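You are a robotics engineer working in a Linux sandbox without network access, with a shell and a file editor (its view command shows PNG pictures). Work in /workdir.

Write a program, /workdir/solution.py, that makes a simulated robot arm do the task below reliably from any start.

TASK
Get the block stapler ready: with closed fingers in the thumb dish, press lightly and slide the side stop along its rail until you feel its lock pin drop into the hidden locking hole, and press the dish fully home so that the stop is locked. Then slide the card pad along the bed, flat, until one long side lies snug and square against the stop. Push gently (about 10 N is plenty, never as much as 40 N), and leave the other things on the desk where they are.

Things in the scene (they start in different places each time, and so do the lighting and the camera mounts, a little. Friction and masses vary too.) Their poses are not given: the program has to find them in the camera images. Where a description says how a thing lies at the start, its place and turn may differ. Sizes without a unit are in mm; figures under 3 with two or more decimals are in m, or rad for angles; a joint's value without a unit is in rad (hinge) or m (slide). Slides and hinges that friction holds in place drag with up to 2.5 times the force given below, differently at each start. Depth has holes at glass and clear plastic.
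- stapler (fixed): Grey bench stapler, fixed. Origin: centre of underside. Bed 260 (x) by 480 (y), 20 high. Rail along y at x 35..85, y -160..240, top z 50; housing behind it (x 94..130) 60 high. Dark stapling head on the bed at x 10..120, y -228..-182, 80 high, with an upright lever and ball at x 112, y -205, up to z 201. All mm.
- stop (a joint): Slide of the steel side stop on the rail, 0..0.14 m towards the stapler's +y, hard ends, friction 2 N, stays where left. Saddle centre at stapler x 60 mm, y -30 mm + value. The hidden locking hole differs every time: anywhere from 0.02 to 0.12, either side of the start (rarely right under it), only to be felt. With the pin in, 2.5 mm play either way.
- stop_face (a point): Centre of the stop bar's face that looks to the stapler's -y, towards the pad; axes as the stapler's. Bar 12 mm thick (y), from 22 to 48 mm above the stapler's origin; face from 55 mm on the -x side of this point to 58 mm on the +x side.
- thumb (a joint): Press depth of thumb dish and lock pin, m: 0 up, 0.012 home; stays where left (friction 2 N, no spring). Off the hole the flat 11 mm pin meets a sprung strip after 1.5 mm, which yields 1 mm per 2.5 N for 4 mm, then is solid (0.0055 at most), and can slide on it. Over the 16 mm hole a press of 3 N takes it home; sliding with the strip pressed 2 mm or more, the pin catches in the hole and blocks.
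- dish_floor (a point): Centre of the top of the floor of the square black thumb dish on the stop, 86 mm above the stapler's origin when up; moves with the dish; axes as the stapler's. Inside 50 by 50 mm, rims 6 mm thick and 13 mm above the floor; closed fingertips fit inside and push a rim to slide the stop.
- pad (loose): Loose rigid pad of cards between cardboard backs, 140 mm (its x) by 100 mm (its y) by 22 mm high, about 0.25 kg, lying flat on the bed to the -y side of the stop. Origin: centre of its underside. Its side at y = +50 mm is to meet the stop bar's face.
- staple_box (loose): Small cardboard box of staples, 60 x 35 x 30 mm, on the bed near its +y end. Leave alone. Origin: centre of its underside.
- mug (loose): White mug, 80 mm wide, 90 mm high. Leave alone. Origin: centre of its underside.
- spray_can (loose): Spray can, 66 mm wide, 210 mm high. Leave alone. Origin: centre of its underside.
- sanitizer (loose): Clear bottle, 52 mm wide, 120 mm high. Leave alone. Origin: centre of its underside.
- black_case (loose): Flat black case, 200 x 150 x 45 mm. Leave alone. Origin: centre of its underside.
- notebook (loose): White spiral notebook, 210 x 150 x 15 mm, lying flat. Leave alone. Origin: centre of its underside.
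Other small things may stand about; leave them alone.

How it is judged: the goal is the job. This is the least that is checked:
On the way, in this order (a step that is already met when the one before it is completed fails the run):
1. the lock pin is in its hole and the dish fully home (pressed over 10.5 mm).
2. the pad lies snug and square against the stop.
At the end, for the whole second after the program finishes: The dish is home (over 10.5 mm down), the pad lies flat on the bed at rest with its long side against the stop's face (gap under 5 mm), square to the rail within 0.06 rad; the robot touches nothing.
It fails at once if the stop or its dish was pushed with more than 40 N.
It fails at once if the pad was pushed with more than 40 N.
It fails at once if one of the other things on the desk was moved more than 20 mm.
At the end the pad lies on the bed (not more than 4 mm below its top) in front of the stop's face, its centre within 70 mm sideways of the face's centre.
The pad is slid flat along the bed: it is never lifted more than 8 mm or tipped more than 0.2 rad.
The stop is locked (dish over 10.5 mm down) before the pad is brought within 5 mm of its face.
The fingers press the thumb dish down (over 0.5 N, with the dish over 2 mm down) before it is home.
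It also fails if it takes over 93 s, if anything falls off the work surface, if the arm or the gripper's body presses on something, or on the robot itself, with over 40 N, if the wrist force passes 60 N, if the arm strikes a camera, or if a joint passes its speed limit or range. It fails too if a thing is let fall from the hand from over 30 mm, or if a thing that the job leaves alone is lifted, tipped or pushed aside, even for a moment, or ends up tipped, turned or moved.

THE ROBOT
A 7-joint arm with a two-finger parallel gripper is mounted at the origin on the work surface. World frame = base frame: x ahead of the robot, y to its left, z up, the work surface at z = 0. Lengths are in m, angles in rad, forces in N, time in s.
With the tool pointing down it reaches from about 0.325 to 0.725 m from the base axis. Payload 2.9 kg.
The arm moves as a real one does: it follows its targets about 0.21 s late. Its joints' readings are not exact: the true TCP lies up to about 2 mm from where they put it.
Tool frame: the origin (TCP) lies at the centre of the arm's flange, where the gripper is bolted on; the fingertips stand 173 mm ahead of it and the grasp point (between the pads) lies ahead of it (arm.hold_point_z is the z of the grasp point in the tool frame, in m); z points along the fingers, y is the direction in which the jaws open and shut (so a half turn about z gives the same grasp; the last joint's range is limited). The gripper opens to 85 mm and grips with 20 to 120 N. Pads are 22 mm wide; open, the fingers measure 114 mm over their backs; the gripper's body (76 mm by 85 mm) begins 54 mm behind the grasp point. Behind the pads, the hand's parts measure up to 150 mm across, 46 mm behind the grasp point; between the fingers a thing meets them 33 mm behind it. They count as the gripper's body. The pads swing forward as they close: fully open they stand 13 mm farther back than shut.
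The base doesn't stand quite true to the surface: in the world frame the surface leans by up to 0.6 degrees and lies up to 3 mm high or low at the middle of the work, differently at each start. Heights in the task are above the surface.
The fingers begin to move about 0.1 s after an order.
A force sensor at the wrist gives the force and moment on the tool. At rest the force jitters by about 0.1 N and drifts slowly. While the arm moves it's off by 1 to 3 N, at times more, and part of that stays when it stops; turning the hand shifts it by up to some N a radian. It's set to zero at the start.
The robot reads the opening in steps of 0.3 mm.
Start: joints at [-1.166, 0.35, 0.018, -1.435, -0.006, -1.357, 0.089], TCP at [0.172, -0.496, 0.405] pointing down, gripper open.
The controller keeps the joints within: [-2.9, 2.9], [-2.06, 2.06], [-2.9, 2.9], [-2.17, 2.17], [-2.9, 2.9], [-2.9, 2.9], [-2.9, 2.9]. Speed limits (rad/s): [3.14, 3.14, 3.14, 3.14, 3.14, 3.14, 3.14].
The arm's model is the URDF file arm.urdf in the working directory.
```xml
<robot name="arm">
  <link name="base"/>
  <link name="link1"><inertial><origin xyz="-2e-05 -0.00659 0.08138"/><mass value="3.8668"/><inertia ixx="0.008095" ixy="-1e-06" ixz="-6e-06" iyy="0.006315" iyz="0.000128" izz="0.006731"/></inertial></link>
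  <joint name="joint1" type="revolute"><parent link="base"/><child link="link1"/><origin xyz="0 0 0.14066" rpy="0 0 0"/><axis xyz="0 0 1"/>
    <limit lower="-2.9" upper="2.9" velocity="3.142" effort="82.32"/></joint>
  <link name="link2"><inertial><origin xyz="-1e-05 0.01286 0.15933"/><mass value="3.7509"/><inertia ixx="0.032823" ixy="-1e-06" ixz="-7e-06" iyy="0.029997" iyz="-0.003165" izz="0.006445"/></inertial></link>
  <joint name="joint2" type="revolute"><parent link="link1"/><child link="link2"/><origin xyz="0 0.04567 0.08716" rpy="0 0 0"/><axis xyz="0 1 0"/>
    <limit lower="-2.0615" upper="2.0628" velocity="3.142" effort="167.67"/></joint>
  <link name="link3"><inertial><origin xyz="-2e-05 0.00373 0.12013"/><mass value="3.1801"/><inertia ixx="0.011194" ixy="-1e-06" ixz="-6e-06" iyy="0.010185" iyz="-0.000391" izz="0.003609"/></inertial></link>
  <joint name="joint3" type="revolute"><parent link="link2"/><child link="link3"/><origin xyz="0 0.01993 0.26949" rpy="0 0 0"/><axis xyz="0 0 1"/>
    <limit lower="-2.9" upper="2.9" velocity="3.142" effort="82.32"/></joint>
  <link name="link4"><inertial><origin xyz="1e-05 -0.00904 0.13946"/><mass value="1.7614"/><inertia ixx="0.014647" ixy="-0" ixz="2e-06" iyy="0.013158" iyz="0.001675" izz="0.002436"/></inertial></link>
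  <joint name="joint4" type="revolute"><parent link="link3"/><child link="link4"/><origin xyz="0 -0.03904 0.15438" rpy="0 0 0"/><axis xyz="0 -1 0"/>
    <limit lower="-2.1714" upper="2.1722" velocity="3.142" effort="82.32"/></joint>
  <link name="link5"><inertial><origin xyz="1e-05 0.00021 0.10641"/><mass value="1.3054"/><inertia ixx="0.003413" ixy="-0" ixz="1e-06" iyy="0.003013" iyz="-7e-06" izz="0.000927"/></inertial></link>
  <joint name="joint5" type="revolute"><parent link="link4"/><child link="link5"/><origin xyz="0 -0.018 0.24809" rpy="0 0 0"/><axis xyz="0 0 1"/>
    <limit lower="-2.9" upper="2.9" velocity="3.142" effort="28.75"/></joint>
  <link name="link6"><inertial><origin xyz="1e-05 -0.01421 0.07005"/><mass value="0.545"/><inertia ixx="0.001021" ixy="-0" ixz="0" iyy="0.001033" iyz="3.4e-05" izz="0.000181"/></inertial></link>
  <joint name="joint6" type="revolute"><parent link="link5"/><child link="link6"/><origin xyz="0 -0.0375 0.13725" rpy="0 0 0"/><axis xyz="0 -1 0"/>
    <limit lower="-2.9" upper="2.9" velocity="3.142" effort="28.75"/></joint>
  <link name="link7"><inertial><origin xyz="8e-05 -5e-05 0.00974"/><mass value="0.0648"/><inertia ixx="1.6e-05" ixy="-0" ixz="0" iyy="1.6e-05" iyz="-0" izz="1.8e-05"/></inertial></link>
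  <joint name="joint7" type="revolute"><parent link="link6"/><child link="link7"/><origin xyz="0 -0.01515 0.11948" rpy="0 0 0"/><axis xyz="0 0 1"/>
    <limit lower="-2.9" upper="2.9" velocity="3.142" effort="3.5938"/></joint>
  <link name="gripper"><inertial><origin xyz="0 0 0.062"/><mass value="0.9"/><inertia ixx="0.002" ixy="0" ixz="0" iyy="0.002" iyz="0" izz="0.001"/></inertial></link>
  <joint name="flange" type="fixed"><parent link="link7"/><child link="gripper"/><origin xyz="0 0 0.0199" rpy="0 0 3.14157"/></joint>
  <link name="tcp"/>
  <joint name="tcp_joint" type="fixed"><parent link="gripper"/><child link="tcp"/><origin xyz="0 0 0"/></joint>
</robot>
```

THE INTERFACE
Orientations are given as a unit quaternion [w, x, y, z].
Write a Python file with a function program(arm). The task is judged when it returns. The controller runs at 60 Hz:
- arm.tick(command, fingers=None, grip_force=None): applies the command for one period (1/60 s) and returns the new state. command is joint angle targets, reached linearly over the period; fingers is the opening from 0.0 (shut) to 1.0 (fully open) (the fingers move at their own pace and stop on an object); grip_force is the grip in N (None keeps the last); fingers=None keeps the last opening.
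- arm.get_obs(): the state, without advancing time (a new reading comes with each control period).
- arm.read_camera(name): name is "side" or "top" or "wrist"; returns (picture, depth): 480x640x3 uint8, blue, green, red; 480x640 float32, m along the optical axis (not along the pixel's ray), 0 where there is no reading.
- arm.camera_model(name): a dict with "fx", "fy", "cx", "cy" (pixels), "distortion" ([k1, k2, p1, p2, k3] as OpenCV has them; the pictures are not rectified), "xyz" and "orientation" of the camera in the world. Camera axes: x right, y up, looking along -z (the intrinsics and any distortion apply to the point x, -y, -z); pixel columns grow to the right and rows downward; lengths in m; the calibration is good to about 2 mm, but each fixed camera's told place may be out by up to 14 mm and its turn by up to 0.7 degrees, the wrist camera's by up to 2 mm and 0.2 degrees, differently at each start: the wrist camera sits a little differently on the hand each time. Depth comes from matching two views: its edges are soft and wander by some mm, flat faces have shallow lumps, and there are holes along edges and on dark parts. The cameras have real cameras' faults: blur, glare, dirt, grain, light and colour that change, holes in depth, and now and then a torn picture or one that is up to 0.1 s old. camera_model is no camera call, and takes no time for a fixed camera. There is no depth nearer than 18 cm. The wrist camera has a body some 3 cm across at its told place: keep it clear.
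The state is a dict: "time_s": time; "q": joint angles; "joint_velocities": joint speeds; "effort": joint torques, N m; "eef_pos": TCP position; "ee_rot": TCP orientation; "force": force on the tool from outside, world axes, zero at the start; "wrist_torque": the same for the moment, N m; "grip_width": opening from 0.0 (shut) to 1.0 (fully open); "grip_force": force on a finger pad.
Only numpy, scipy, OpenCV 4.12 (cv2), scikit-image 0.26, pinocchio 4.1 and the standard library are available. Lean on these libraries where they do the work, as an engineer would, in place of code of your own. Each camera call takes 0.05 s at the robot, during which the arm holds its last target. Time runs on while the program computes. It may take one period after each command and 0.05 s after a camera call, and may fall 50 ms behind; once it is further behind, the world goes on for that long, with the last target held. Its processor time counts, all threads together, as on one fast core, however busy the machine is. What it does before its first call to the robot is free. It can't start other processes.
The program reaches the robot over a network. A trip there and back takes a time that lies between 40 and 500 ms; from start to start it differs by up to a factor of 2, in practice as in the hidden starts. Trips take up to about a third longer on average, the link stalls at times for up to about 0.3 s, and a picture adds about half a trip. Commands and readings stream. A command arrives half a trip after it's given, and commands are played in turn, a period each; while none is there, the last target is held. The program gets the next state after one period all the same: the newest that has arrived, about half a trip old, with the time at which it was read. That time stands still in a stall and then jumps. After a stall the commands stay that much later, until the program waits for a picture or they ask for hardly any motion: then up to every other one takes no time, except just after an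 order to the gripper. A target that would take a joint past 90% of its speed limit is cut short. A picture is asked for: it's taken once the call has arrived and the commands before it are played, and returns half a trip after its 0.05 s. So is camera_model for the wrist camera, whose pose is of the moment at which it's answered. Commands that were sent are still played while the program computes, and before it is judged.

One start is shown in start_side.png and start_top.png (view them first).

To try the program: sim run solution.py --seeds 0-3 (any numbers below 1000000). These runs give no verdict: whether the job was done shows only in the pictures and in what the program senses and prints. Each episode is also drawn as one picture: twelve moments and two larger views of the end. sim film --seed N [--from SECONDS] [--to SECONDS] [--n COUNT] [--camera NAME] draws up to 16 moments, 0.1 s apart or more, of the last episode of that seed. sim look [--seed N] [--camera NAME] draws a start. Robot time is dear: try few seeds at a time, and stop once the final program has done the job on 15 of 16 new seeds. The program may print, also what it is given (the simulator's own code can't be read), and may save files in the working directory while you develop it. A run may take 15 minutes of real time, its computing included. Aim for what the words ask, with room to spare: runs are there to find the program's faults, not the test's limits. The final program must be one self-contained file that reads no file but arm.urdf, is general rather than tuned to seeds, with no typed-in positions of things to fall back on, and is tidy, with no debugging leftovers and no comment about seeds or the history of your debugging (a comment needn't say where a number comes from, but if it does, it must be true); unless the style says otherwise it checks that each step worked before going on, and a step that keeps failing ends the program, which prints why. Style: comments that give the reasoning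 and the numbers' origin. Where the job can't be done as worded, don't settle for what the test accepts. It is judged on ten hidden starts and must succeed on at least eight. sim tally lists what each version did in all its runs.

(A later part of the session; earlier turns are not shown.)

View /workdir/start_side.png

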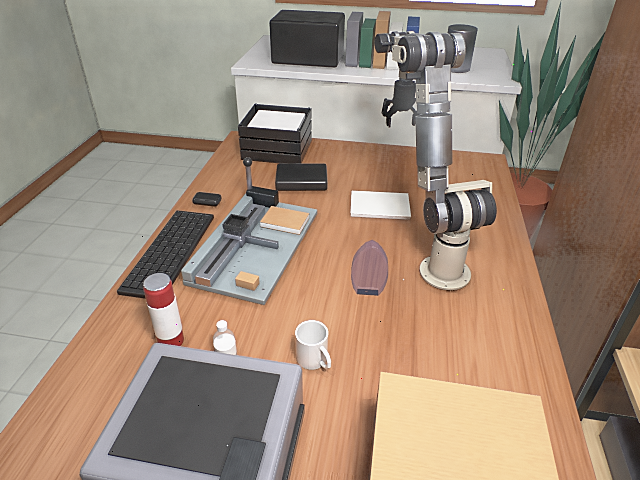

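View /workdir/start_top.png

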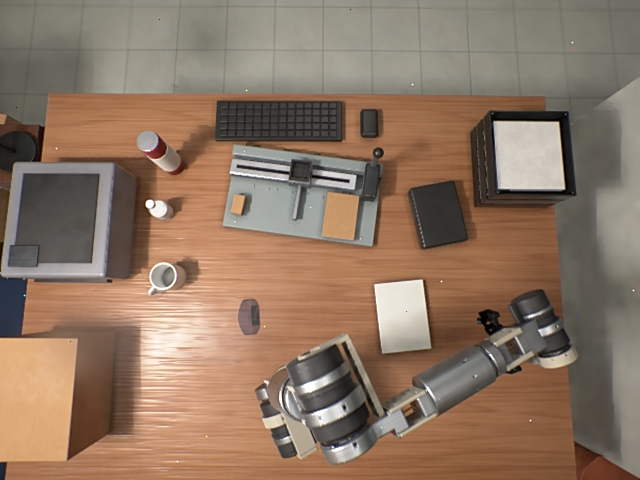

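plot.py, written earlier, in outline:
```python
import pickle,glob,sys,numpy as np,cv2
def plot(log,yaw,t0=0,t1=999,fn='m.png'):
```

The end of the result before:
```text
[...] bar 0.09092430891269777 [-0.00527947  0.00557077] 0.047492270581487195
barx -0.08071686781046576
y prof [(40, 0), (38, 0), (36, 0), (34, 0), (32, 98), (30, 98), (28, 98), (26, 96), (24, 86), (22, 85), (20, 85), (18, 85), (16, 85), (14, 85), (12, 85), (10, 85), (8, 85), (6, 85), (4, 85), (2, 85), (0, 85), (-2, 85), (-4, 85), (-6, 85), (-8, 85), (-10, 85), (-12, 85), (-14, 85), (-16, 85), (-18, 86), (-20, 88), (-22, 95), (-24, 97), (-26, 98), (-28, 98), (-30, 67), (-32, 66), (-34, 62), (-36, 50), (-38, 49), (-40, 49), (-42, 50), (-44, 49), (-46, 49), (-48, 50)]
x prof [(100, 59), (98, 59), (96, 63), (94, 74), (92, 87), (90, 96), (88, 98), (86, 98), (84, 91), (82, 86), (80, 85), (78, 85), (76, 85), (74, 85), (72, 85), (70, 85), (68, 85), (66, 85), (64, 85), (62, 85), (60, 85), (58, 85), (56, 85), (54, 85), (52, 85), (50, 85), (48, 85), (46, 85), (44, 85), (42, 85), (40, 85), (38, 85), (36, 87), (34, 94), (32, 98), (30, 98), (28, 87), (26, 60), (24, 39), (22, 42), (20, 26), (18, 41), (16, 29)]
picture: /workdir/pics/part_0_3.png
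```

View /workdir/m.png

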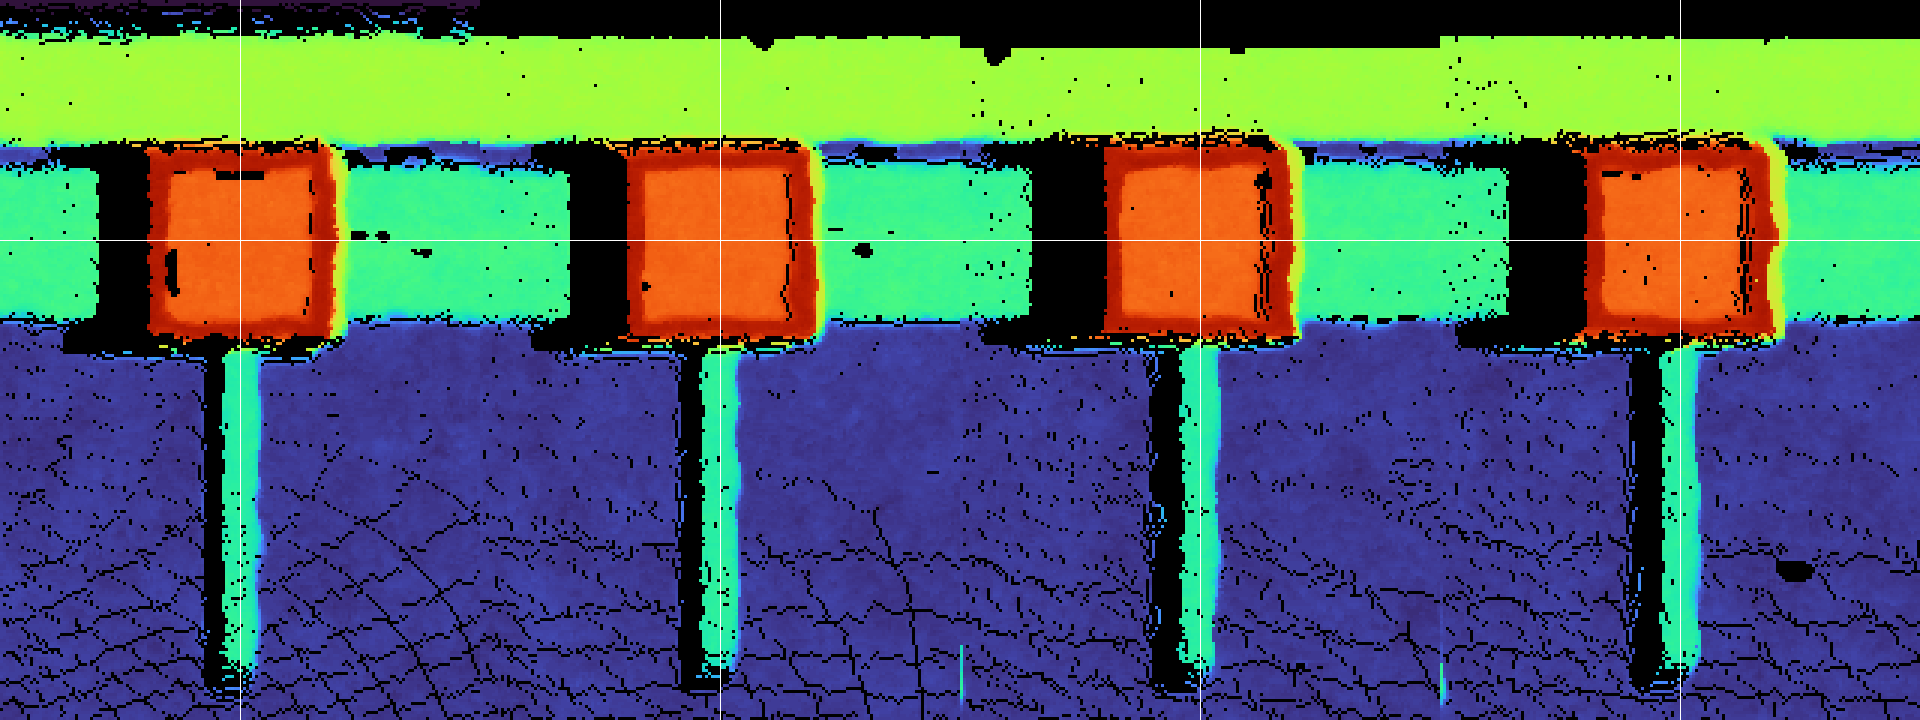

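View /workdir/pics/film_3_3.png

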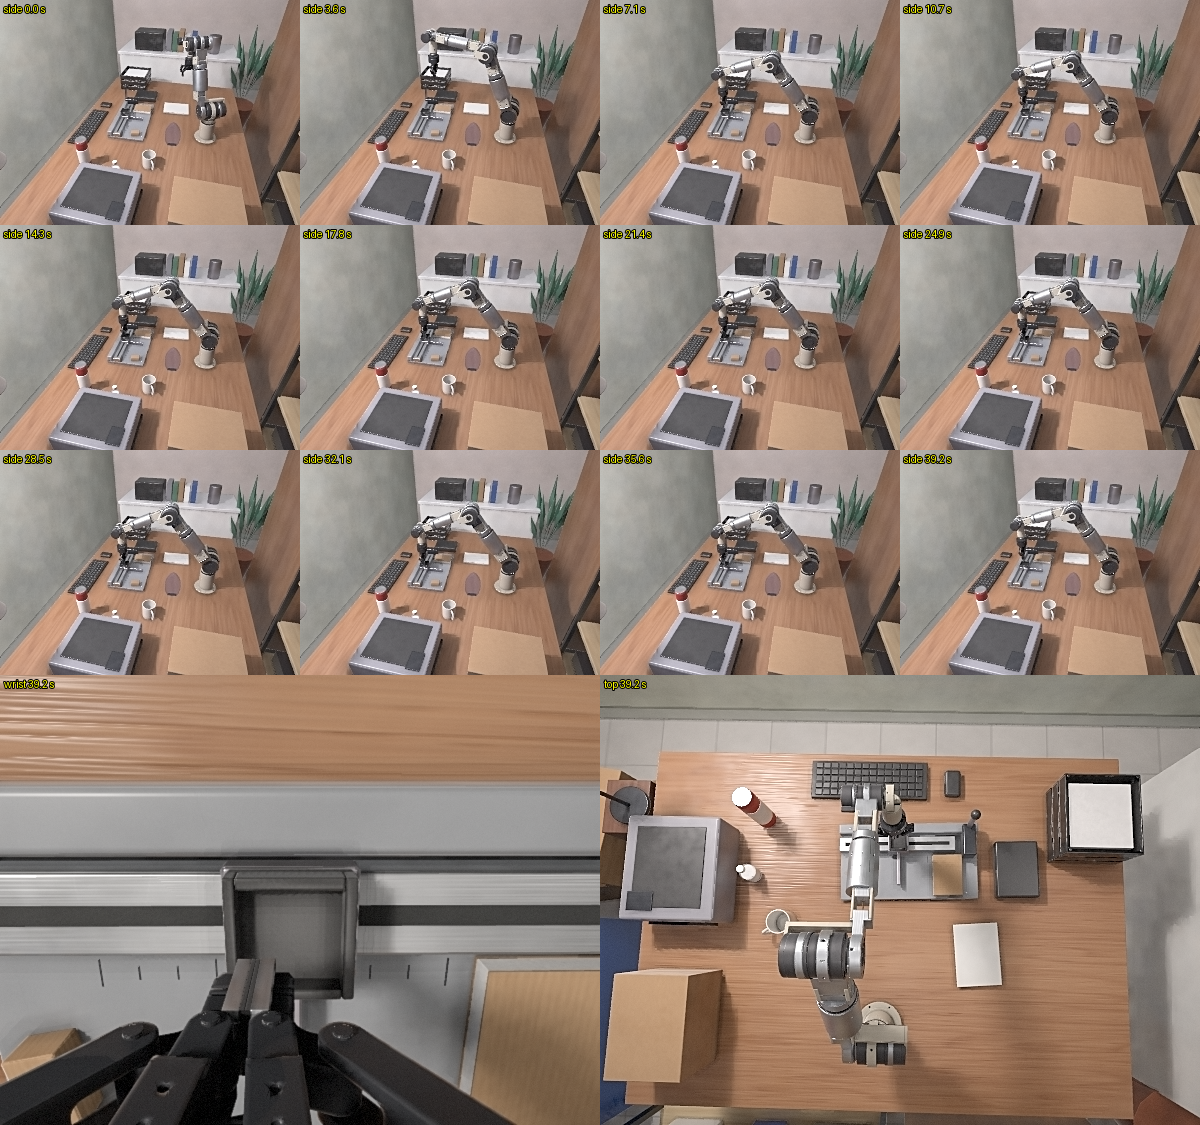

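```bash
cd /workdir; cat > solution.py <<'E'
"""Lock the block stapler's side stop by feel, then slide the card pad against it.

1. The top camera finds the stapler roughly; the wrist camera then measures the
   stapler, the stop and the pad. Only depth is used, so glare and colour matter little.
2. The closed fingers press the dish and slide the stop until the pin drops.
3. A pad that lies crosswise is turned on the spot under two fingertips (at 100 mm
   it is too wide to grasp). Two fingers then push it from behind up to the stop.

Units are m, rad, N and s. Places are in the stapler's frame once that is known.
A pose in the plane is (x, y, yaw); a box is (x_min, x_max, y_min, y_max).
"""
from dataclasses import dataclass
from itertools import product

import cv2
import numpy as np
import pinocchio as pin
from scipy.optimize import least_squares
from scipy.spatial.transform import Rotation

cv2.setNumThreads(1)

# Sizes from the task description.
DT = 1 / 60
TIME_LIMIT = 93.0
TIP = 0.173                       # flange to closed fingertips
BED, BED_Z = (-0.130, 0.130, -0.240, 0.240), 0.020
RAIL, RAIL_Z = (0.035, 0.085, -0.160, 0.240), 0.050
HEAD, HEAD_Z = (0.010, 0.120, -0.228, -0.182), 0.080
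PAD, PAD_Z = (-0.070, 0.070, -0.050, 0.050), 0.042
DISH_X, DISH_Z, RIM_Z = 0.060, 0.086, 0.099
BAR_HALF, BAR_Z = 0.006, 0.048
STRIP_DEPTH = 0.0055              # the deepest the dish goes off the hole
HOME_DEPTH = 0.0105
HOLE_RANGE = (-0.010, 0.090)      # y of the saddle for slide values 0.02 and 0.12

# Sizes measured in wrist depth pictures and by touch.
HOUSING = (0.094, 0.130, -0.180, 0.240)
BAR_END_X = -0.080                # the bar is centred on the dish in y
SADDLE_X, SADDLE_HALF = 0.026, 0.035
RIM_PLAY = 0.011                  # closed fingers, from the dish's centre to a rim

# From here the wrist camera sees the bed, rail and head, unhidden by the fingers.
VIEW = np.array([-0.027, -0.025, 0.347, 0.0])
CLEAR_Z = 0.125                   # fingertip height that clears all but the lever

# The dish's friction (5 N at most) leaves 7 N for the strip: 2.8 mm, and 2 mm is needed.
PRESS_FORCE = 12.0
# A blocked hand gains about 2 N per mm of command (measured), so even a reaction
# that takes a whole second adds only 16 N at this speed.
SEARCH_SPEED = 0.008
PAD_X = -0.054                    # the pad is on the bed here and clears the saddle
PAD_CORNERS = np.array(list(product(PAD[:2], PAD[2:])))


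class Failure(Exception):
    """A step did not work; the message says why."""


# ---------------------------------------------------------------- plane geometry

def rot2(angle):
    return np.array([[np.cos(angle), -np.sin(angle)], [np.sin(angle), np.cos(angle)]])


def to_local(pose, xy):
    return (xy - pose[:2]) @ rot2(pose[2])


def to_parent(pose, xy):
    return xy @ rot2(pose[2]).T + pose[:2]


def box_distance(box, xy):
    """Distance past the box's sides: negative inside."""
    x, y = xy[..., 0], xy[..., 1]
    return np.maximum(np.maximum(box[0] - x, x - box[1]), np.maximum(box[2] - y, y - box[3]))


def half_turn(angle):
    """The pad and the gripper look the same after a half turn."""
    return (angle + np.pi / 2) % np.pi - np.pi / 2


def surface_frame(pose, plane=(0.0, 0.0, 0.0)):
    """The frame at a world pose that stands on the plane z = a x + b y + c."""
    a, b, c = plane
    rotation = pin.exp3(np.array([b, -a, 0.0])) @ pin.rpy.rpyToMatrix(0.0, 0.0, pose[2])
    return pin.SE3(rotation, np.array([pose[0], pose[1], a * pose[0] + b * pose[1] + c]))


# ---------------------------------------------------------------- the arm

class Robot:
    """Moves the downward hand. A hand pose is (x, y, z, yaw) of the closed fingertips.

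    Under more than about 5 N the joints' play and friction let the hand trail its
    target by up to 20 mm, so in contact the measured pose is the one to believe.
    """

    ELBOW_LIMIT = 2.12            # a little inside joint 4's range

    def __init__(self, arm):
        self.arm = arm
        self.model = pin.buildModelFromUrdf("arm.urdf")
        tcp = self.model.frames[self.model.getFrameId("tcp")]
        offset = tcp.placement * pin.SE3(np.eye(3), np.array([0.0, 0.0, TIP]))
        self.tip = self.model.addFrame(pin.Frame("tip", tcp.parentJoint, offset, pin.OP_FRAME))
        self.data = self.model.createData()
        self.state = arm.get_obs()
        self.q = np.array(self.state["q"], float)
        self.fresh = True
        self.force_zero = np.zeros(3)
        self.set_frame(pin.SE3.Identity())

    def set_frame(self, frame):
        self.frame = frame
        self.target = self._hand_pose(self.q)

    def _tip_placement(self, q):
        pin.framesForwardKinematics(self.model, self.data, np.asarray(q, float))
        return self.data.oMf[self.tip]

    def _hand_pose(self, q):
        tip = self.frame.actInv(self._tip_placement(q))
        return np.r_[tip.translation, np.arctan2(tip.rotation[1, 0], tip.rotation[0, 0])]

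    @property
    def hand(self):
        return self._hand_pose(self.state["q"])

    @property
    def force(self):
        return self.frame.rotation.T @ (self.state["force"] - self.force_zero)

    def _solve_joints(self):
        """Newton steps from the last command; joint 3, the spare one, stays put."""
        goal = self.frame * pin.SE3(pin.rpy.rpyToMatrix(np.pi, 0.0, self.target[3]), self.target[:3])
        weight = np.repeat([1.0, 0.03], 3)    # at the elbow's limit, tilt rather than miss
        for _ in range(2):
            tip = self._tip_placement(self.q)
            error = np.r_[goal.translation - tip.translation, pin.log3(goal.rotation @ tip.rotation.T)]
            jacobian = pin.computeFrameJacobian(self.model, self.data, self.q, self.tip,
                                                pin.LOCAL_WORLD_ALIGNED)
            for free in ([0, 1, 3, 4, 5, 6], [0, 1, 4, 5, 6]):
                q = self.q.copy()
                q[free] += np.linalg.lstsq(weight[:, None] * jacobian[:, free], weight * error, rcond=None)[0]
                if abs(q[3]) <= self.ELBOW_LIMIT:
                    break
            if np.abs(q - self.q).max() > 0.1:
                raise Failure("the place is out of the arm's reach")
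            self.q = q

    def step(self, target=None, fingers=None):
        """One control period."""
        if target is not None:
            self.target = np.array(target, float)
            self._solve_joints()
        before = self.state["time_s"]
        self.state = self.arm.tick(self.q, fingers=fingers)
        self.fresh = self.state["time_s"] > before
        if self.state["time_s"] > TIME_LIMIT - 1:
            raise Failure("out of time")

    def wait(self, seconds):
        for _ in range(round(seconds / DT)):
            self.step()

    def settle(self):
        """Wait until the readings show that the hand has arrived and rests."""
        calm = 0
        for _ in range(round(2.5 / DT)):
            self.step()
            near = np.abs((self.hand - self.target) * [1, 1, 1, 0.1]).max() < 0.003
            calm = calm + self.fresh if near and np.abs(self.state["joint_velocities"]).max() < 0.02 else 0
            if calm >= 6:
                return

    def tare(self):
        """Zero the force at rest, since every move leaves some offset in it."""
        self.settle()
        readings = []
        for _ in range(6):
            self.step()
            readings.append(self.state["force"])
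        self.force_zero = np.mean(readings, axis=0)

    def move(self, goal, speed=0.25, turn_speed=1.0):
        """A straight move that starts and ends smoothly."""
        start, way = self.target, goal - self.target
        steps = round(max(0.4, np.linalg.norm(way[:3]) / speed, abs(way[3]) / turn_speed) / DT)
        for s in np.arange(1, steps + 1) / steps:
            self.step(start + way * s * s * (3 - 2 * s))

    def creep(self, goal, speed, until):
        """A steady move that stops, and returns True, as soon as until() holds.

        It pauses while the link stalls, so as not to press on blindly.
        """
        start, way = self.target, goal - self.target
        length = max(np.linalg.norm(way[:3]), 0.05 * abs(way[3]), 1e-6)
        done = 0.0
        while done < 1 and not until():
            done = min(1.0, done + self.fresh * speed * DT / length)
            self.step(start + way * done)
        return until()

    def at(self, x=None, y=None, z=None, yaw=None):
        """The present target with some coordinates replaced."""
        return np.array([old if new is None else new for old, new in zip(self.target, (x, y, z, yaw))])

    def hold_force(self, force):
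        """The change of height, this period, that steers the downward force to `force`.

        0.2 mm/s per N is slow enough for 4 N/mm of stiffness and a second of delay.
        """
        return 0.0002 * (self.force[2] - force) * DT * self.fresh

    def rise(self):
        self.move(self.at(z=max(self.target[2], CLEAR_Z)), 0.15)


def tip_setback(opening):
    """How far the fingertips stand behind their closed place: they swing on an arc, 13 mm in all."""
    return 0.013 * opening ** 2.5


# ---------------------------------------------------------------- seeing

@dataclass
class Scene:
    stop_y: float                 # centre of the dish and of the bar
    dish_z: float                 # the dish's floor
    pad: np.ndarray

    @property
    def face_y(self):
        return self.stop_y - BAR_HALF

    @property
    def pad_front(self):
        return to_parent(self.pad, PAD_CORNERS)[:, 1].max()


def read_cloud(arm, name):
    """World points per pixel, NaN where there is no depth."""
    depth = cv2.medianBlur(arm.read_camera(name)[1], 3)
    model = arm.camera_model(name)
    matrix = np.array([[model["fx"], 0, model["cx"]], [0, model["fy"], model["cy"]], [0, 0, 1]])
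    rows, cols = depth.shape
    pixels = np.dstack(np.meshgrid(np.arange(float(cols)), np.arange(float(rows)))).reshape(-1, 1, 2)
    flat = cv2.undistortPoints(pixels, matrix, np.asarray(model["distortion"])).reshape(rows, cols, 2)
    rays = np.dstack([flat[..., 0], -flat[..., 1], -np.ones_like(depth)])
    rotation = Rotation.from_quat(model["orientation"], scalar_first=True).as_matrix()
    return (rays * np.where(depth > 0, depth, np.nan)[..., None]) @ rotation.T + model["xyz"]


def fit_plane(points, tolerances):
    """(a, b, c) of z = a x + b y + c, refitted to ever closer points."""
    if len(points) < 500:
        raise Failure("too little depth to fit a plane")
    terms = np.c_[points[:, :2], np.ones(len(points))]
    plane = np.array([0, 0, np.median(points[:, 2])])
    for tolerance in tolerances:
        near = np.abs(terms @ plane - points[:, 2]) < tolerance
        plane = np.linalg.lstsq(terms[near], points[near, 2], rcond=None)[0]
    return plane


def height_above(plane, points):
    return points[..., 2] - points[..., :2] @ plane[:2] - plane[2]


def outline(mask, xy):
    """The places of the outer edges of a mask's large patches, without the picture's border."""
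    mask = cv2.morphologyEx(mask.astype(np.uint8), cv2.MORPH_OPEN, np.ones((3, 3), np.uint8))
    contours = cv2.findContours(mask, cv2.RETR_EXTERNAL, cv2.CHAIN_APPROX_NONE)[0]
    contours = [c[:, 0] for c in contours if cv2.contourArea(c) > 300]
    if not contours:
        return np.empty((0, 2))
    cols, rows = np.vstack(contours).T
    inner = (cols > 3) & (cols < mask.shape[1] - 4) & (rows > 3)
    return xy[rows[inner], cols[inner]]


def fit_boxes(edges, pose, scale, what):
    """The pose that lays each (box, edge points) pair together. Stray points weigh little."""
    def misses(p):
        return np.concatenate([box_distance(box, to_local(p, points)) for box, points in edges])

    if len(misses(pose)) < 150:
        raise Failure(f"cannot see the {what}")
    fit = least_squares(misses, pose, loss="cauchy", f_scale=scale)
    if np.median(np.abs(fit.fun)) > 2 * scale:
        raise Failure(f"what is seen does not fit the {what}")
    return fit.x


def find_stapler_roughly(cloud):
    """Match the stapler's four height levels against a map of the desk, at every turn."""
    cell, reach, half = 0.008, 0.96, 0.32
    points = cloud[::2, ::2].reshape(-1, 3)
    points = points[(np.abs(points[:, :2]) < reach).all(axis=1) & (points[:, 2] > -0.04)]
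    desk = fit_plane(points[points[:, 2] < 0.03], (0.02, 0.008, 0.005))
    corner = points[:, :2].min(axis=0)
    cells = ((points[:, :2] - corner) / cell).astype(int)
    heights = np.full(cells.max(axis=0) + 1, np.nan)
    heights[tuple(cells.T)] = height_above(desk, points)
    # Desk; bed with what lies on it; rail and housing; head and lever.
    bands = [(-0.010, 0.010), (0.011, 0.048), (0.040, 0.070), (0.068, 0.220)]
    levels = np.dstack([(heights > low) & (heights < high) for low, high in bands]).astype(np.float32)

    axis = np.arange(-half + cell / 2, half, cell)
    grid = np.dstack(np.meshgrid(axis, axis, indexing="ij"))
    best_score, best_pose = 0.0, None
    for yaw in np.radians(np.arange(-180, 180, 4)):
        xy = grid @ rot2(yaw)
        past_bed = box_distance(BED, xy)
        head = box_distance(HEAD, xy) < 0
        ridge = (box_distance(RAIL, xy) < 0) | (box_distance(HOUSING, xy) < 0)
        parts = [(past_bed > 0) & (past_bed < 0.03), (past_bed < 0) & ~ridge & ~head, ridge, head]
        template = np.dstack([part / part.sum() / len(parts) for part in parts]).astype(np.float32)
        _, score, _, (col, row) = cv2.minMaxLoc(cv2.matchTemplate(levels, template, cv2.TM_CCORR))
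        if score > best_score:
            best_score, best_pose = score, np.r_[corner + cell * np.array([row, col]) + half, yaw]
    if best_score < 0.5:          # the share of the shape that agrees; clear views give about 0.8
        raise Failure("cannot find the stapler on the desk")
    return best_pose


def find_stapler(cloud, pose):
    """The stapler's frame: its lean from the bare bed, its pose from three outlines."""
    world = cloud[..., :2]
    bare = box_distance((-0.115, 0.020, -0.225, 0.225), to_local(pose, world)) < 0
    bare &= np.abs(cloud[..., 2] - BED_Z) < 0.012
    plane = fit_plane(cloud[bare][::5], (0.008, 0.004, 0.003)) - [0, 0, BED_Z]
    z = height_above(plane, cloud)
    tops = [(BED, z > BED_Z - 0.005), (RAIL, np.abs(z - RAIL_Z) < 0.005), (HEAD, np.abs(z - HEAD_Z) < 0.005)]
    for margin in (0.030, 0.010):             # the first allows for the top camera's error
        xy = to_local(pose, world)
        edges = []
        for box, top in tops:
            points = outline(top & (box_distance(box, xy) < margin + 0.01), world)
            edges.append((box, points[np.abs(box_distance(box, to_local(pose, points))) < margin]))
        pose = fit_boxes(edges, pose, margin / 5, "stapler")
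    return surface_frame(pose, plane)


def find_stop(xy, z):
    """The stop's y and the height of the dish's floor."""
    # Over the rail only the dish stands higher than 70 mm.
    dish = (box_distance((0.030, 0.090, -0.070, 0.150), xy) < 0) & (z > 0.070) & (z < 0.110)
    if dish.sum() < 200:
        raise Failure("cannot see the dish")
    y = np.percentile(xy[dish][:, 1], [2, 98]).mean()
    # The bright bar has fewer depth holes than the black dish, so it has the last word.
    bar = (box_distance((-0.070, 0.015, y - 0.015, y + 0.015), xy) < 0) & (np.abs(z - BAR_Z) < 0.0025)
    if bar.sum() > 200:
        y = np.median(xy[bar][:, 1])
    past_rim = box_distance((DISH_X - 0.025, DISH_X + 0.025, y - 0.025, y + 0.025), xy)
    floor = np.r_[z[dish & (past_rim < -0.005)], z[dish & (np.abs(past_rim - 0.003) < 0.0015)] - RIM_Z + DISH_Z]
    if len(floor) < 50:
        raise Failure("cannot see into the dish")
    return y, np.median(floor)


def find_pad(xy, z, face_y):
    """The pose of the largest patch at the pad's height in front of the stop."""
    region = (-0.200, RAIL[0] - 0.002, -0.260, face_y)
    mask = (np.abs(z - PAD_Z) < 0.005) & (box_distance(region, xy) < 0)
    # Opening removes the thin bands in which taller things' soft edges pass this height.
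    mask = cv2.morphologyEx(mask.astype(np.uint8), cv2.MORPH_OPEN, np.ones((7, 7), np.uint8))
    count, labels, stats, _ = cv2.connectedComponentsWithStats(mask)
    if count < 2:
        raise Failure("cannot see the pad")
    patch = labels == 1 + np.argmax(stats[1:, cv2.CC_STAT_AREA])
    centre, size, angle = cv2.minAreaRect(xy[patch].astype(np.float32))
    guess = np.r_[centre, np.radians(angle if size[0] > size[1] else angle + 90)]
    points = outline(patch, xy)
    points = points[box_distance(region, points) < -0.003]    # the region's cut is no edge
    pose = fit_boxes([(PAD, points)], guess, 0.0015, "pad")
    return np.r_[pose[:2], half_turn(pose[2])]


def find_scene(cloud, frame):
    local = (cloud - frame.translation) @ frame.rotation
    xy, z = local[..., :2], local[..., 2]
    stop_y, dish_z = find_stop(xy, z)
    return Scene(stop_y, dish_z, find_pad(xy, z, stop_y - BAR_HALF))


def with_new_pictures(arm, cameras, find):
    """find(cloud) on one camera after another, since any one picture may be faulty."""
    for name in cameras:
        try:
            return find(read_cloud(arm, name))
        except Failure as failure:
            last = failure
    raise last


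def survey(robot):
    """Find the stapler and make its frame the robot's."""
    rough = with_new_pictures(robot.arm, ("top", "top", "side"), find_stapler_roughly)
    robot.step(fingers=0.0)
    robot.move(robot.at(z=0.29))              # well over the tallest thing, the 210 mm can
    robot.set_frame(surface_frame(rough))
    robot.move(VIEW, 0.3)
    robot.settle()

    def find_all(cloud):
        frame = find_stapler(cloud, rough)
        return frame, find_scene(cloud, frame)

    frame, scene = with_new_pictures(robot.arm, ["wrist"] * 3, find_all)
    robot.set_frame(frame)
    return scene


def look(robot):
    robot.rise()
    robot.move(VIEW)
    robot.settle()
    return with_new_pictures(robot.arm, ["wrist"] * 3, lambda cloud: find_scene(cloud, robot.frame))


# ---------------------------------------------------------------- the stop

class Stop:
    """Works the stop with the closed fingers in its dish."""

    HOVER = 0.004                 # over the raised floor, yet well between the 13 mm rims
    IN_HOLE = STRIP_DEPTH + 0.002

    def __init__(self, robot, scene):
        self.robot = robot
        self.y = scene.stop_y
        self.floor_z = scene.dish_z           # of the raised dish; the first touch corrects it
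        self.touched = False

    @property
    def depth(self):
        return self.floor_z - self.robot.hand[2]

    def enter(self, stop_y):
        robot = self.robot
        self.y = stop_y
        robot.step(fingers=0.0)
        robot.move(np.array([DISH_X, stop_y, RIM_Z + 0.012, 0.0]))
        robot.tare()
        if robot.creep(robot.at(z=self.floor_z + self.HOVER), 0.015, lambda: robot.force[2] > 5):
            raise Failure("the fingers missed the dish")

    def unload(self, direction):
        """Leave the leading rim for the dish's centre, and only then let go of the floor.

        Rising along a loaded rim would pull the pin up again, and the lead that the
        target has built up would fling the stop onwards.
        """
        robot = self.robot
        self.y = robot.hand[1] - direction * RIM_PLAY
        robot.move(robot.at(y=self.y + direction * RIM_PLAY / 2), 0.05)
        robot.move(robot.at(y=self.y, z=self.floor_z + self.HOVER), 0.03)

    def shove(self, y, direction):
        """Bring the unpressed stop to y, and the fingers to the rim that leads in `direction`."""
        robot = self.robot
        y = y if direction * (y - self.y) > 0 else self.y
        if robot.creep(robot.at(y=y + direction * RIM_PLAY), 0.025, lambda: abs(robot.force[1]) > 12):
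            raise Failure("the stop does not slide")
        robot.settle()

    def press(self, force, give_up_depth):
        """Go down until the dish resists with `force`; the arm's lag then adds some 3 N."""
        robot = self.robot

        def done():
            if not self.touched and robot.force[2] > 1.5:     # the dish needs 2 N to move
                self.floor_z, self.touched = robot.hand[2], True
            return robot.force[2] > force or (self.touched and self.depth > give_up_depth)

        # 12 mm of stroke, and as much again for the arm's give and the camera's error.
        if not robot.creep(robot.at(z=self.floor_z - 0.024), 0.005, done):
            raise Failure("the fingers do not feel the dish")

    def slide(self, end, direction):
        """Slide the pressed stop to `end`. True if the pin seems to have found the hole."""
        robot = self.robot
        pressing = False
        while direction * (end - robot.hand[1]) + RIM_PLAY > 0:
            force = robot.force
            pressing = pressing or force[2] > 8
            # Over the hole the strip lets go, the dish sinks and, 5 mm on, the pin blocks.
            if (pressing and force[2] < 4) or self.depth > self.IN_HOLE or abs(force[1]) > 16:
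                return True
            if np.linalg.norm(force) > 30 or abs(robot.target[1] - robot.hand[1]) > 0.04:
                raise Failure("the stop is jammed")
            ahead = direction * SEARCH_SPEED * DT * robot.fresh
            robot.step(robot.target + [0, ahead, robot.hold_force(PRESS_FORCE), 0])
        return False

    def press_home(self):
        """Press the dish down to whatever is solid. True if that is its home."""
        robot = self.robot
        self.press(10.0, np.inf)
        robot.wait(0.4)
        home = self.depth > HOME_DEPTH
        if home:
            print(f"locked: dish pressed {1000 * self.depth:.1f} mm")
        return home

    def search(self, begin, end):
        """Feel for the hole from `begin` to `end`, and lock the stop if it is there."""
        robot = self.robot
        direction = np.sign(end - begin)
        for _ in range(3):                    # a false alarm only interrupts the search
            self.shove(begin, direction)
            self.press(PRESS_FORCE - 3, self.IN_HOLE)
            caught = self.slide(end, direction)
            if not caught:
                self.unload(direction)
                return False
            # Drop the target's lead at once, so that the pin is free to go down.
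            self.y = robot.hand[1] - direction * RIM_PLAY
            robot.move(robot.at(y=self.y + direction * RIM_PLAY / 2), 0.05)
            robot.wait(0.4)
            home = self.press_home()
            robot.move(robot.at(z=self.floor_z + self.HOVER), 0.03)
            if home:
                return True
        raise Failure("the stop keeps catching but the dish does not go home")


def lock_stop(robot, scene):
    """Search both ways from the start, without ever running the bar into the pad."""
    stop = Stop(robot, scene)
    # The pin drops 2.5 mm early, which with these 3 mm covers the error in the stop's place.
    low, high = HOLE_RANGE[0] - 0.003, HOLE_RANGE[1] + 0.003
    # 5 mm must stay free until the stop is locked; the rest is for overrun and error.
    free = max(low, scene.pad_front + BAR_HALF + 0.015)
    start = scene.stop_y
    spans = [(max(start - 0.004, low), high), (min(start + 0.004, high), free)]
    spans = [(a, b) for (a, b), way in zip(spans, (1, -1)) if way * (b - a) > 0]
    stop.enter(start)
    for begin, end in sorted(spans, key=lambda span: -abs(span[1] - span[0])):    # likelier first
        if stop.search(begin, end):
            return stop
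    raise Failure("the pin found no hole")


# ---------------------------------------------------------------- the pad

def plan_turn(scene):
    """The pivot and angle that square the pad with the most room, and leave it near PAD_X."""
    def edge(start, end):
        return np.linspace(start, end, 60)

    obstacles = np.vstack([
        edge((RAIL[0], RAIL[2]), (RAIL[0], scene.face_y)),
        edge((SADDLE_X, scene.stop_y - SADDLE_HALF), (SADDLE_X, scene.face_y)),
        edge((BAR_END_X, scene.face_y), (RAIL[0], scene.face_y)),
        edge((HEAD[0], HEAD[2]), (HEAD[0], HEAD[3])),
        edge((HEAD[0], HEAD[3]), (RAIL[0], HEAD[3]))])
    pad = scene.pad
    plans = []
    # The open fingers lie along the pad; these offsets keep both of them on it.
    offsets = product(np.linspace(-0.012, 0.012, 5), np.linspace(-0.024, 0.024, 9))
    for offset, angle in product(offsets, (-pad[2], np.copysign(np.pi, pad[2]) - pad[2])):
        pivot = to_parent(pad, np.array(offset))
        poses = [np.r_[pivot + rot2(a) @ (pad[:2] - pivot), pad[2] + a] for a in np.linspace(0, angle, 12)[1:]]
        room = min(box_distance(PAD, to_local(pose, obstacles)).min() for pose in poses)
        cost = (5 * max(0, 0.008 - room) + abs(poses[-1][0] - PAD_X) + 0.3 * np.hypot(*offset)
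                + 0.01 * abs(angle) + 5 * max(0, pivot[0] + 0.045))   # the hand must clear the dish
        plans.append((cost, pivot, angle))
    return min(plans, key=lambda plan: plan[0])[1:]


def turn_pad(robot, scene):
    """Press the open fingertips on the pad and turn it on the spot.

    Only the last joint moves. A sideways move would reverse other joints, whose
    friction raises the load on so hard a contact by some 15 N (measured).
    """
    pivot, angle = plan_turn(scene)
    yaw = half_turn(scene.pad[2] + np.pi / 2 + angle / 2) - angle / 2     # about the wrist's middle
    top = PAD_Z - tip_setback(1.0)
    robot.step(fingers=1.0)
    robot.move(np.r_[pivot, top + 0.030, yaw])
    robot.move(robot.at(z=top + 0.005), 0.05)
    robot.tare()
    if not robot.creep(robot.at(z=top - 0.010), 0.003, lambda: robot.force[2] > 6):
        raise Failure("the fingers do not feel the pad")
    robot.wait(0.4)
    robot.creep(robot.at(yaw=yaw + angle), 0.025, lambda: np.linalg.norm(robot.force) > 25)
    robot.wait(0.6)
    robot.move(robot.at(z=top + 0.010), 0.03)


def push_pad(robot, scene):
    """Push the pad's back with two spread fingers, which square it, until it bears on the stop."""
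    opening, spread = 0.7, 0.034              # each finger's middle is then 34 mm off the axis
    pad = scene.pad
    # The hand, some 60 mm from its axis to its side, has to pass the stapling head.
    x = min(pad[0], HEAD[0] - 0.065)
    back = pad[1] + PAD[2] / np.cos(pad[2]) + (x - pad[0]) * np.tan(pad[2]) - spread * abs(np.tan(pad[2]))
    finger_half = 0.011
    begin = back - finger_half - 0.008
    snug = scene.face_y - (PAD[3] - PAD[2]) - finger_half
    z = PAD_Z - 0.011 - tip_setback(opening)  # half way up the pad's side

    robot.step(fingers=opening)
    robot.move(np.array([x, begin, PAD_Z + 0.030, np.pi / 2]))
    robot.move(robot.at(z=PAD_Z + 0.002), 0.06)
    robot.tare()
    if robot.creep(robot.at(z=z), 0.015, lambda: robot.force[2] > 5):
        raise Failure("no room for the fingers behind the pad")

    # Steer towards PAD_X, but so slightly that both fingers stay on the pad.
    near = max(begin, snug - 0.008)
    x += np.clip(PAD_X - pad[0], -0.1 * (near - begin), 0.1 * (near - begin))
    # The pad drags with about 1 N; 7 N also takes up the locked stop's play.
    pushed = lambda: robot.force[1] < -7
    if not (robot.creep(robot.at(x=x, y=near), 0.030, pushed)
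            or robot.creep(robot.at(y=snug + 0.035), 0.007, pushed)):
        raise Failure("the pad does not come to bear on the stop")
    robot.wait(0.5)
    robot.move(robot.at(y=robot.hand[1] - 0.010), 0.04)
    robot.settle()


def place_pad(robot, scene):
    """Turn and push until the camera shows the pad snug and square."""
    for _ in range(5):
        if abs(scene.pad[2]) > 0.3:           # more than a short push will straighten
            turn_pad(robot, scene)
        else:
            push_pad(robot, scene)
        scene = look(robot)
        x, y, yaw = scene.pad
        gap = scene.face_y - y - PAD[3]
        print(f"pad: gap {1000 * gap:.1f} mm, skew {yaw:.3f} rad, x {1000 * x:.0f} mm")
        if gap < 0.003 and abs(yaw) < 0.03:   # about half of what the task allows
            return scene
    raise Failure("the pad does not come to lie square against the stop")


# ---------------------------------------------------------------- the job

def program(arm):
    robot = Robot(arm)
    try:
        first = survey(robot)
        stop = lock_stop(robot, first)
        scene = look(robot)
        print(f"dish seen {1000 * (first.dish_z - scene.dish_z):.1f} mm down")
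        scene = place_pad(robot, scene)
        print(f"dish seen {1000 * (first.dish_z - scene.dish_z):.1f} mm down")
    except Failure as failure:
        print(f"gave up: {failure}")
E
cat > wrap.py <<'E'

import pickle as _pk, time as _tm, sys as _sys
_program=program; _step=Robot.step; _LOG=[]; _IM=[]; _fs=find_scene
def _lstep(self,target=None,fingers=None):
    _step(self,target,fingers)
    f=_sys._getframe(1); n=[]
    for _ in range(3):
        n.append(f.f_code.co_name); f=f.f_back
    tag=n[0] if n[0] not in('creep','wait','move') else n[1]+'.'+n[0][0]
    _LOG.append((tag,self.state['time_s'],self.target.copy(),self.hand,self.force,np.array(self.state['wrist_torque']),self.state['grip_width'],self.q.copy(),np.array(self.state['q']),np.array(self.state['effort'])))
Robot.step=_lstep
def find_scene(cloud,frame):
    _IM.append((cloud.astype(np.float32),frame.homogeneous))
    s=_fs(cloud,frame); print(f'  [t={_LOG[-1][1]:.1f} stop {s.stop_y*1e3+30:.1f} dish {s.dish_z*1e3:.1f} pad {s.pad.round(3)} front {s.pad_front*1e3+36:.0f}]', frame.translation.round(3) if len(_IM)==1 else ''); return s
def program(arm):
    try: _program(arm)
    finally:
        pk={}
        for l in _LOG: pk[l[0]]=max(pk.get(l[0],0),np.linalg.norm(l[4]))
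        print('  peaks',{k:round(float(v)) for k,v in pk.items() if v>8})
        key=int(abs(_IM[0][1][0,3])*1e5) if _IM else 0
        _pk.dump({'log':_LOG,'im':_IM},open(f'data/r_{key}.pkl','wb')); print('  key',key)
E
cat > go.sh <<'E'
cat solution.py wrap.py > dev.py; sim run dev.py --seeds $1
E
cat > pl.py <<'E'
from plot import *
o=pickle.load(open(f'data/r_{sys.argv[1]}.pkl','rb')); plot(o['log'],0,float(sys.argv[2]),float(sys.argv[3]))
E
sh go.sh 11; sh go.sh 0
```

```text
seed 11: ran (54.58 s, 0.99 s of it while the program computed)
  peaks (forces smoothed over 0.04 s; joint_speed as a share of its limit): {'wrist_N': 23.72, 'joint_speed': 0.51}
  printed:
      [t=3.9 stop 90.3 dish 86.2 pad [-0.067 -0.039  1.561] front 67] [ 0.498  0.106 -0.007]
    locked: dish pressed 10.7 mm
      [t=19.8 stop 111.1 dish 74.7 pad [-0.067 -0.039  1.564] front 67] 
    dish seen 11.5 mm down
      [t=30.6 stop 111.4 dish 74.0 pad [-0.058 -0.037  0.603] front 80] 
    pad: gap 62.4 mm, skew 0.603 rad, x -58 mm
      [t=39.4 stop 111.4 dish 74.1 pad [-0.056 -0.04   0.127] front 55] 
    pad: gap 65.3 mm, skew 0.127 rad, x -56 mm
      [t=52.9 stop 112.9 dish 74.2 pad [-0.045  0.029 -0.011] front 115] 
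    pad: gap -1.6 mm, skew -0.011 rad, x -45 mm
    dish seen 12.1 mm down
      peaks {'press.c': 11, 'slide': 24, 'search.m': 17, 'press_home.w': 17, 'rise.m': 11, 'turn_pad.m': 12, 'turn_pad.c': 20, 'turn_pad.w': 12, 'push_pad.m': 8, 'push_pad.c': 9, 'push_pad.w': 9}
      key 49845
seed 11 drawn, picture: /workdir/pics/film_5_11.png
1 run
seed 0: ran (55.38 s, 0.83 s of it while the program computed)
  peaks (forces smoothed over 0.04 s; joint_speed as a share of its limit): {'wrist_N': 16.93, 'joint_speed': 0.55}
  printed:
      [t=3.5 stop 114.0 dish 85.6 pad [-0.053 -0.108 -1.456] front 3] [ 0.504 -0.     0.004]
    locked: dish pressed 12.1 mm
      [t=15.7 stop 113.0 dish 73.7 pad [-0.053 -0.109 -1.456] front 2] 
    dish seen 12.0 mm down
      [t=28.8 stop 112.6 dish 73.4 pad [-0.064 -0.091  0.423] front 20] 
    pad: gap 117.3 mm, skew 0.423 rad, x -64 mm
      [t=39.0 stop 113.0 dish 73.5 pad [-0.054 -0.088  0.012] front -1] 
    pad: gap 115.1 mm, skew 0.012 rad, x -54 mm
      [t=53.8 stop 113.0 dish 73.5 pad [-0.053  0.029 -0.001] front 115] 
    pad: gap -2.1 mm, skew -0.001 rad, x -53 mm
    dish seen 12.1 mm down
      peaks {'press.c': 12, 'search.m': 17, 'press_home.w': 17, 'turn_pad.m': 12, 'turn_pad.c': 14, 'turn_pad.w': 13, 'push_pad.m': 11, 'push_pad.w': 12}
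      key 50382
seed 0 drawn, picture: /workdir/pics/film_6_0.png
1 run
```

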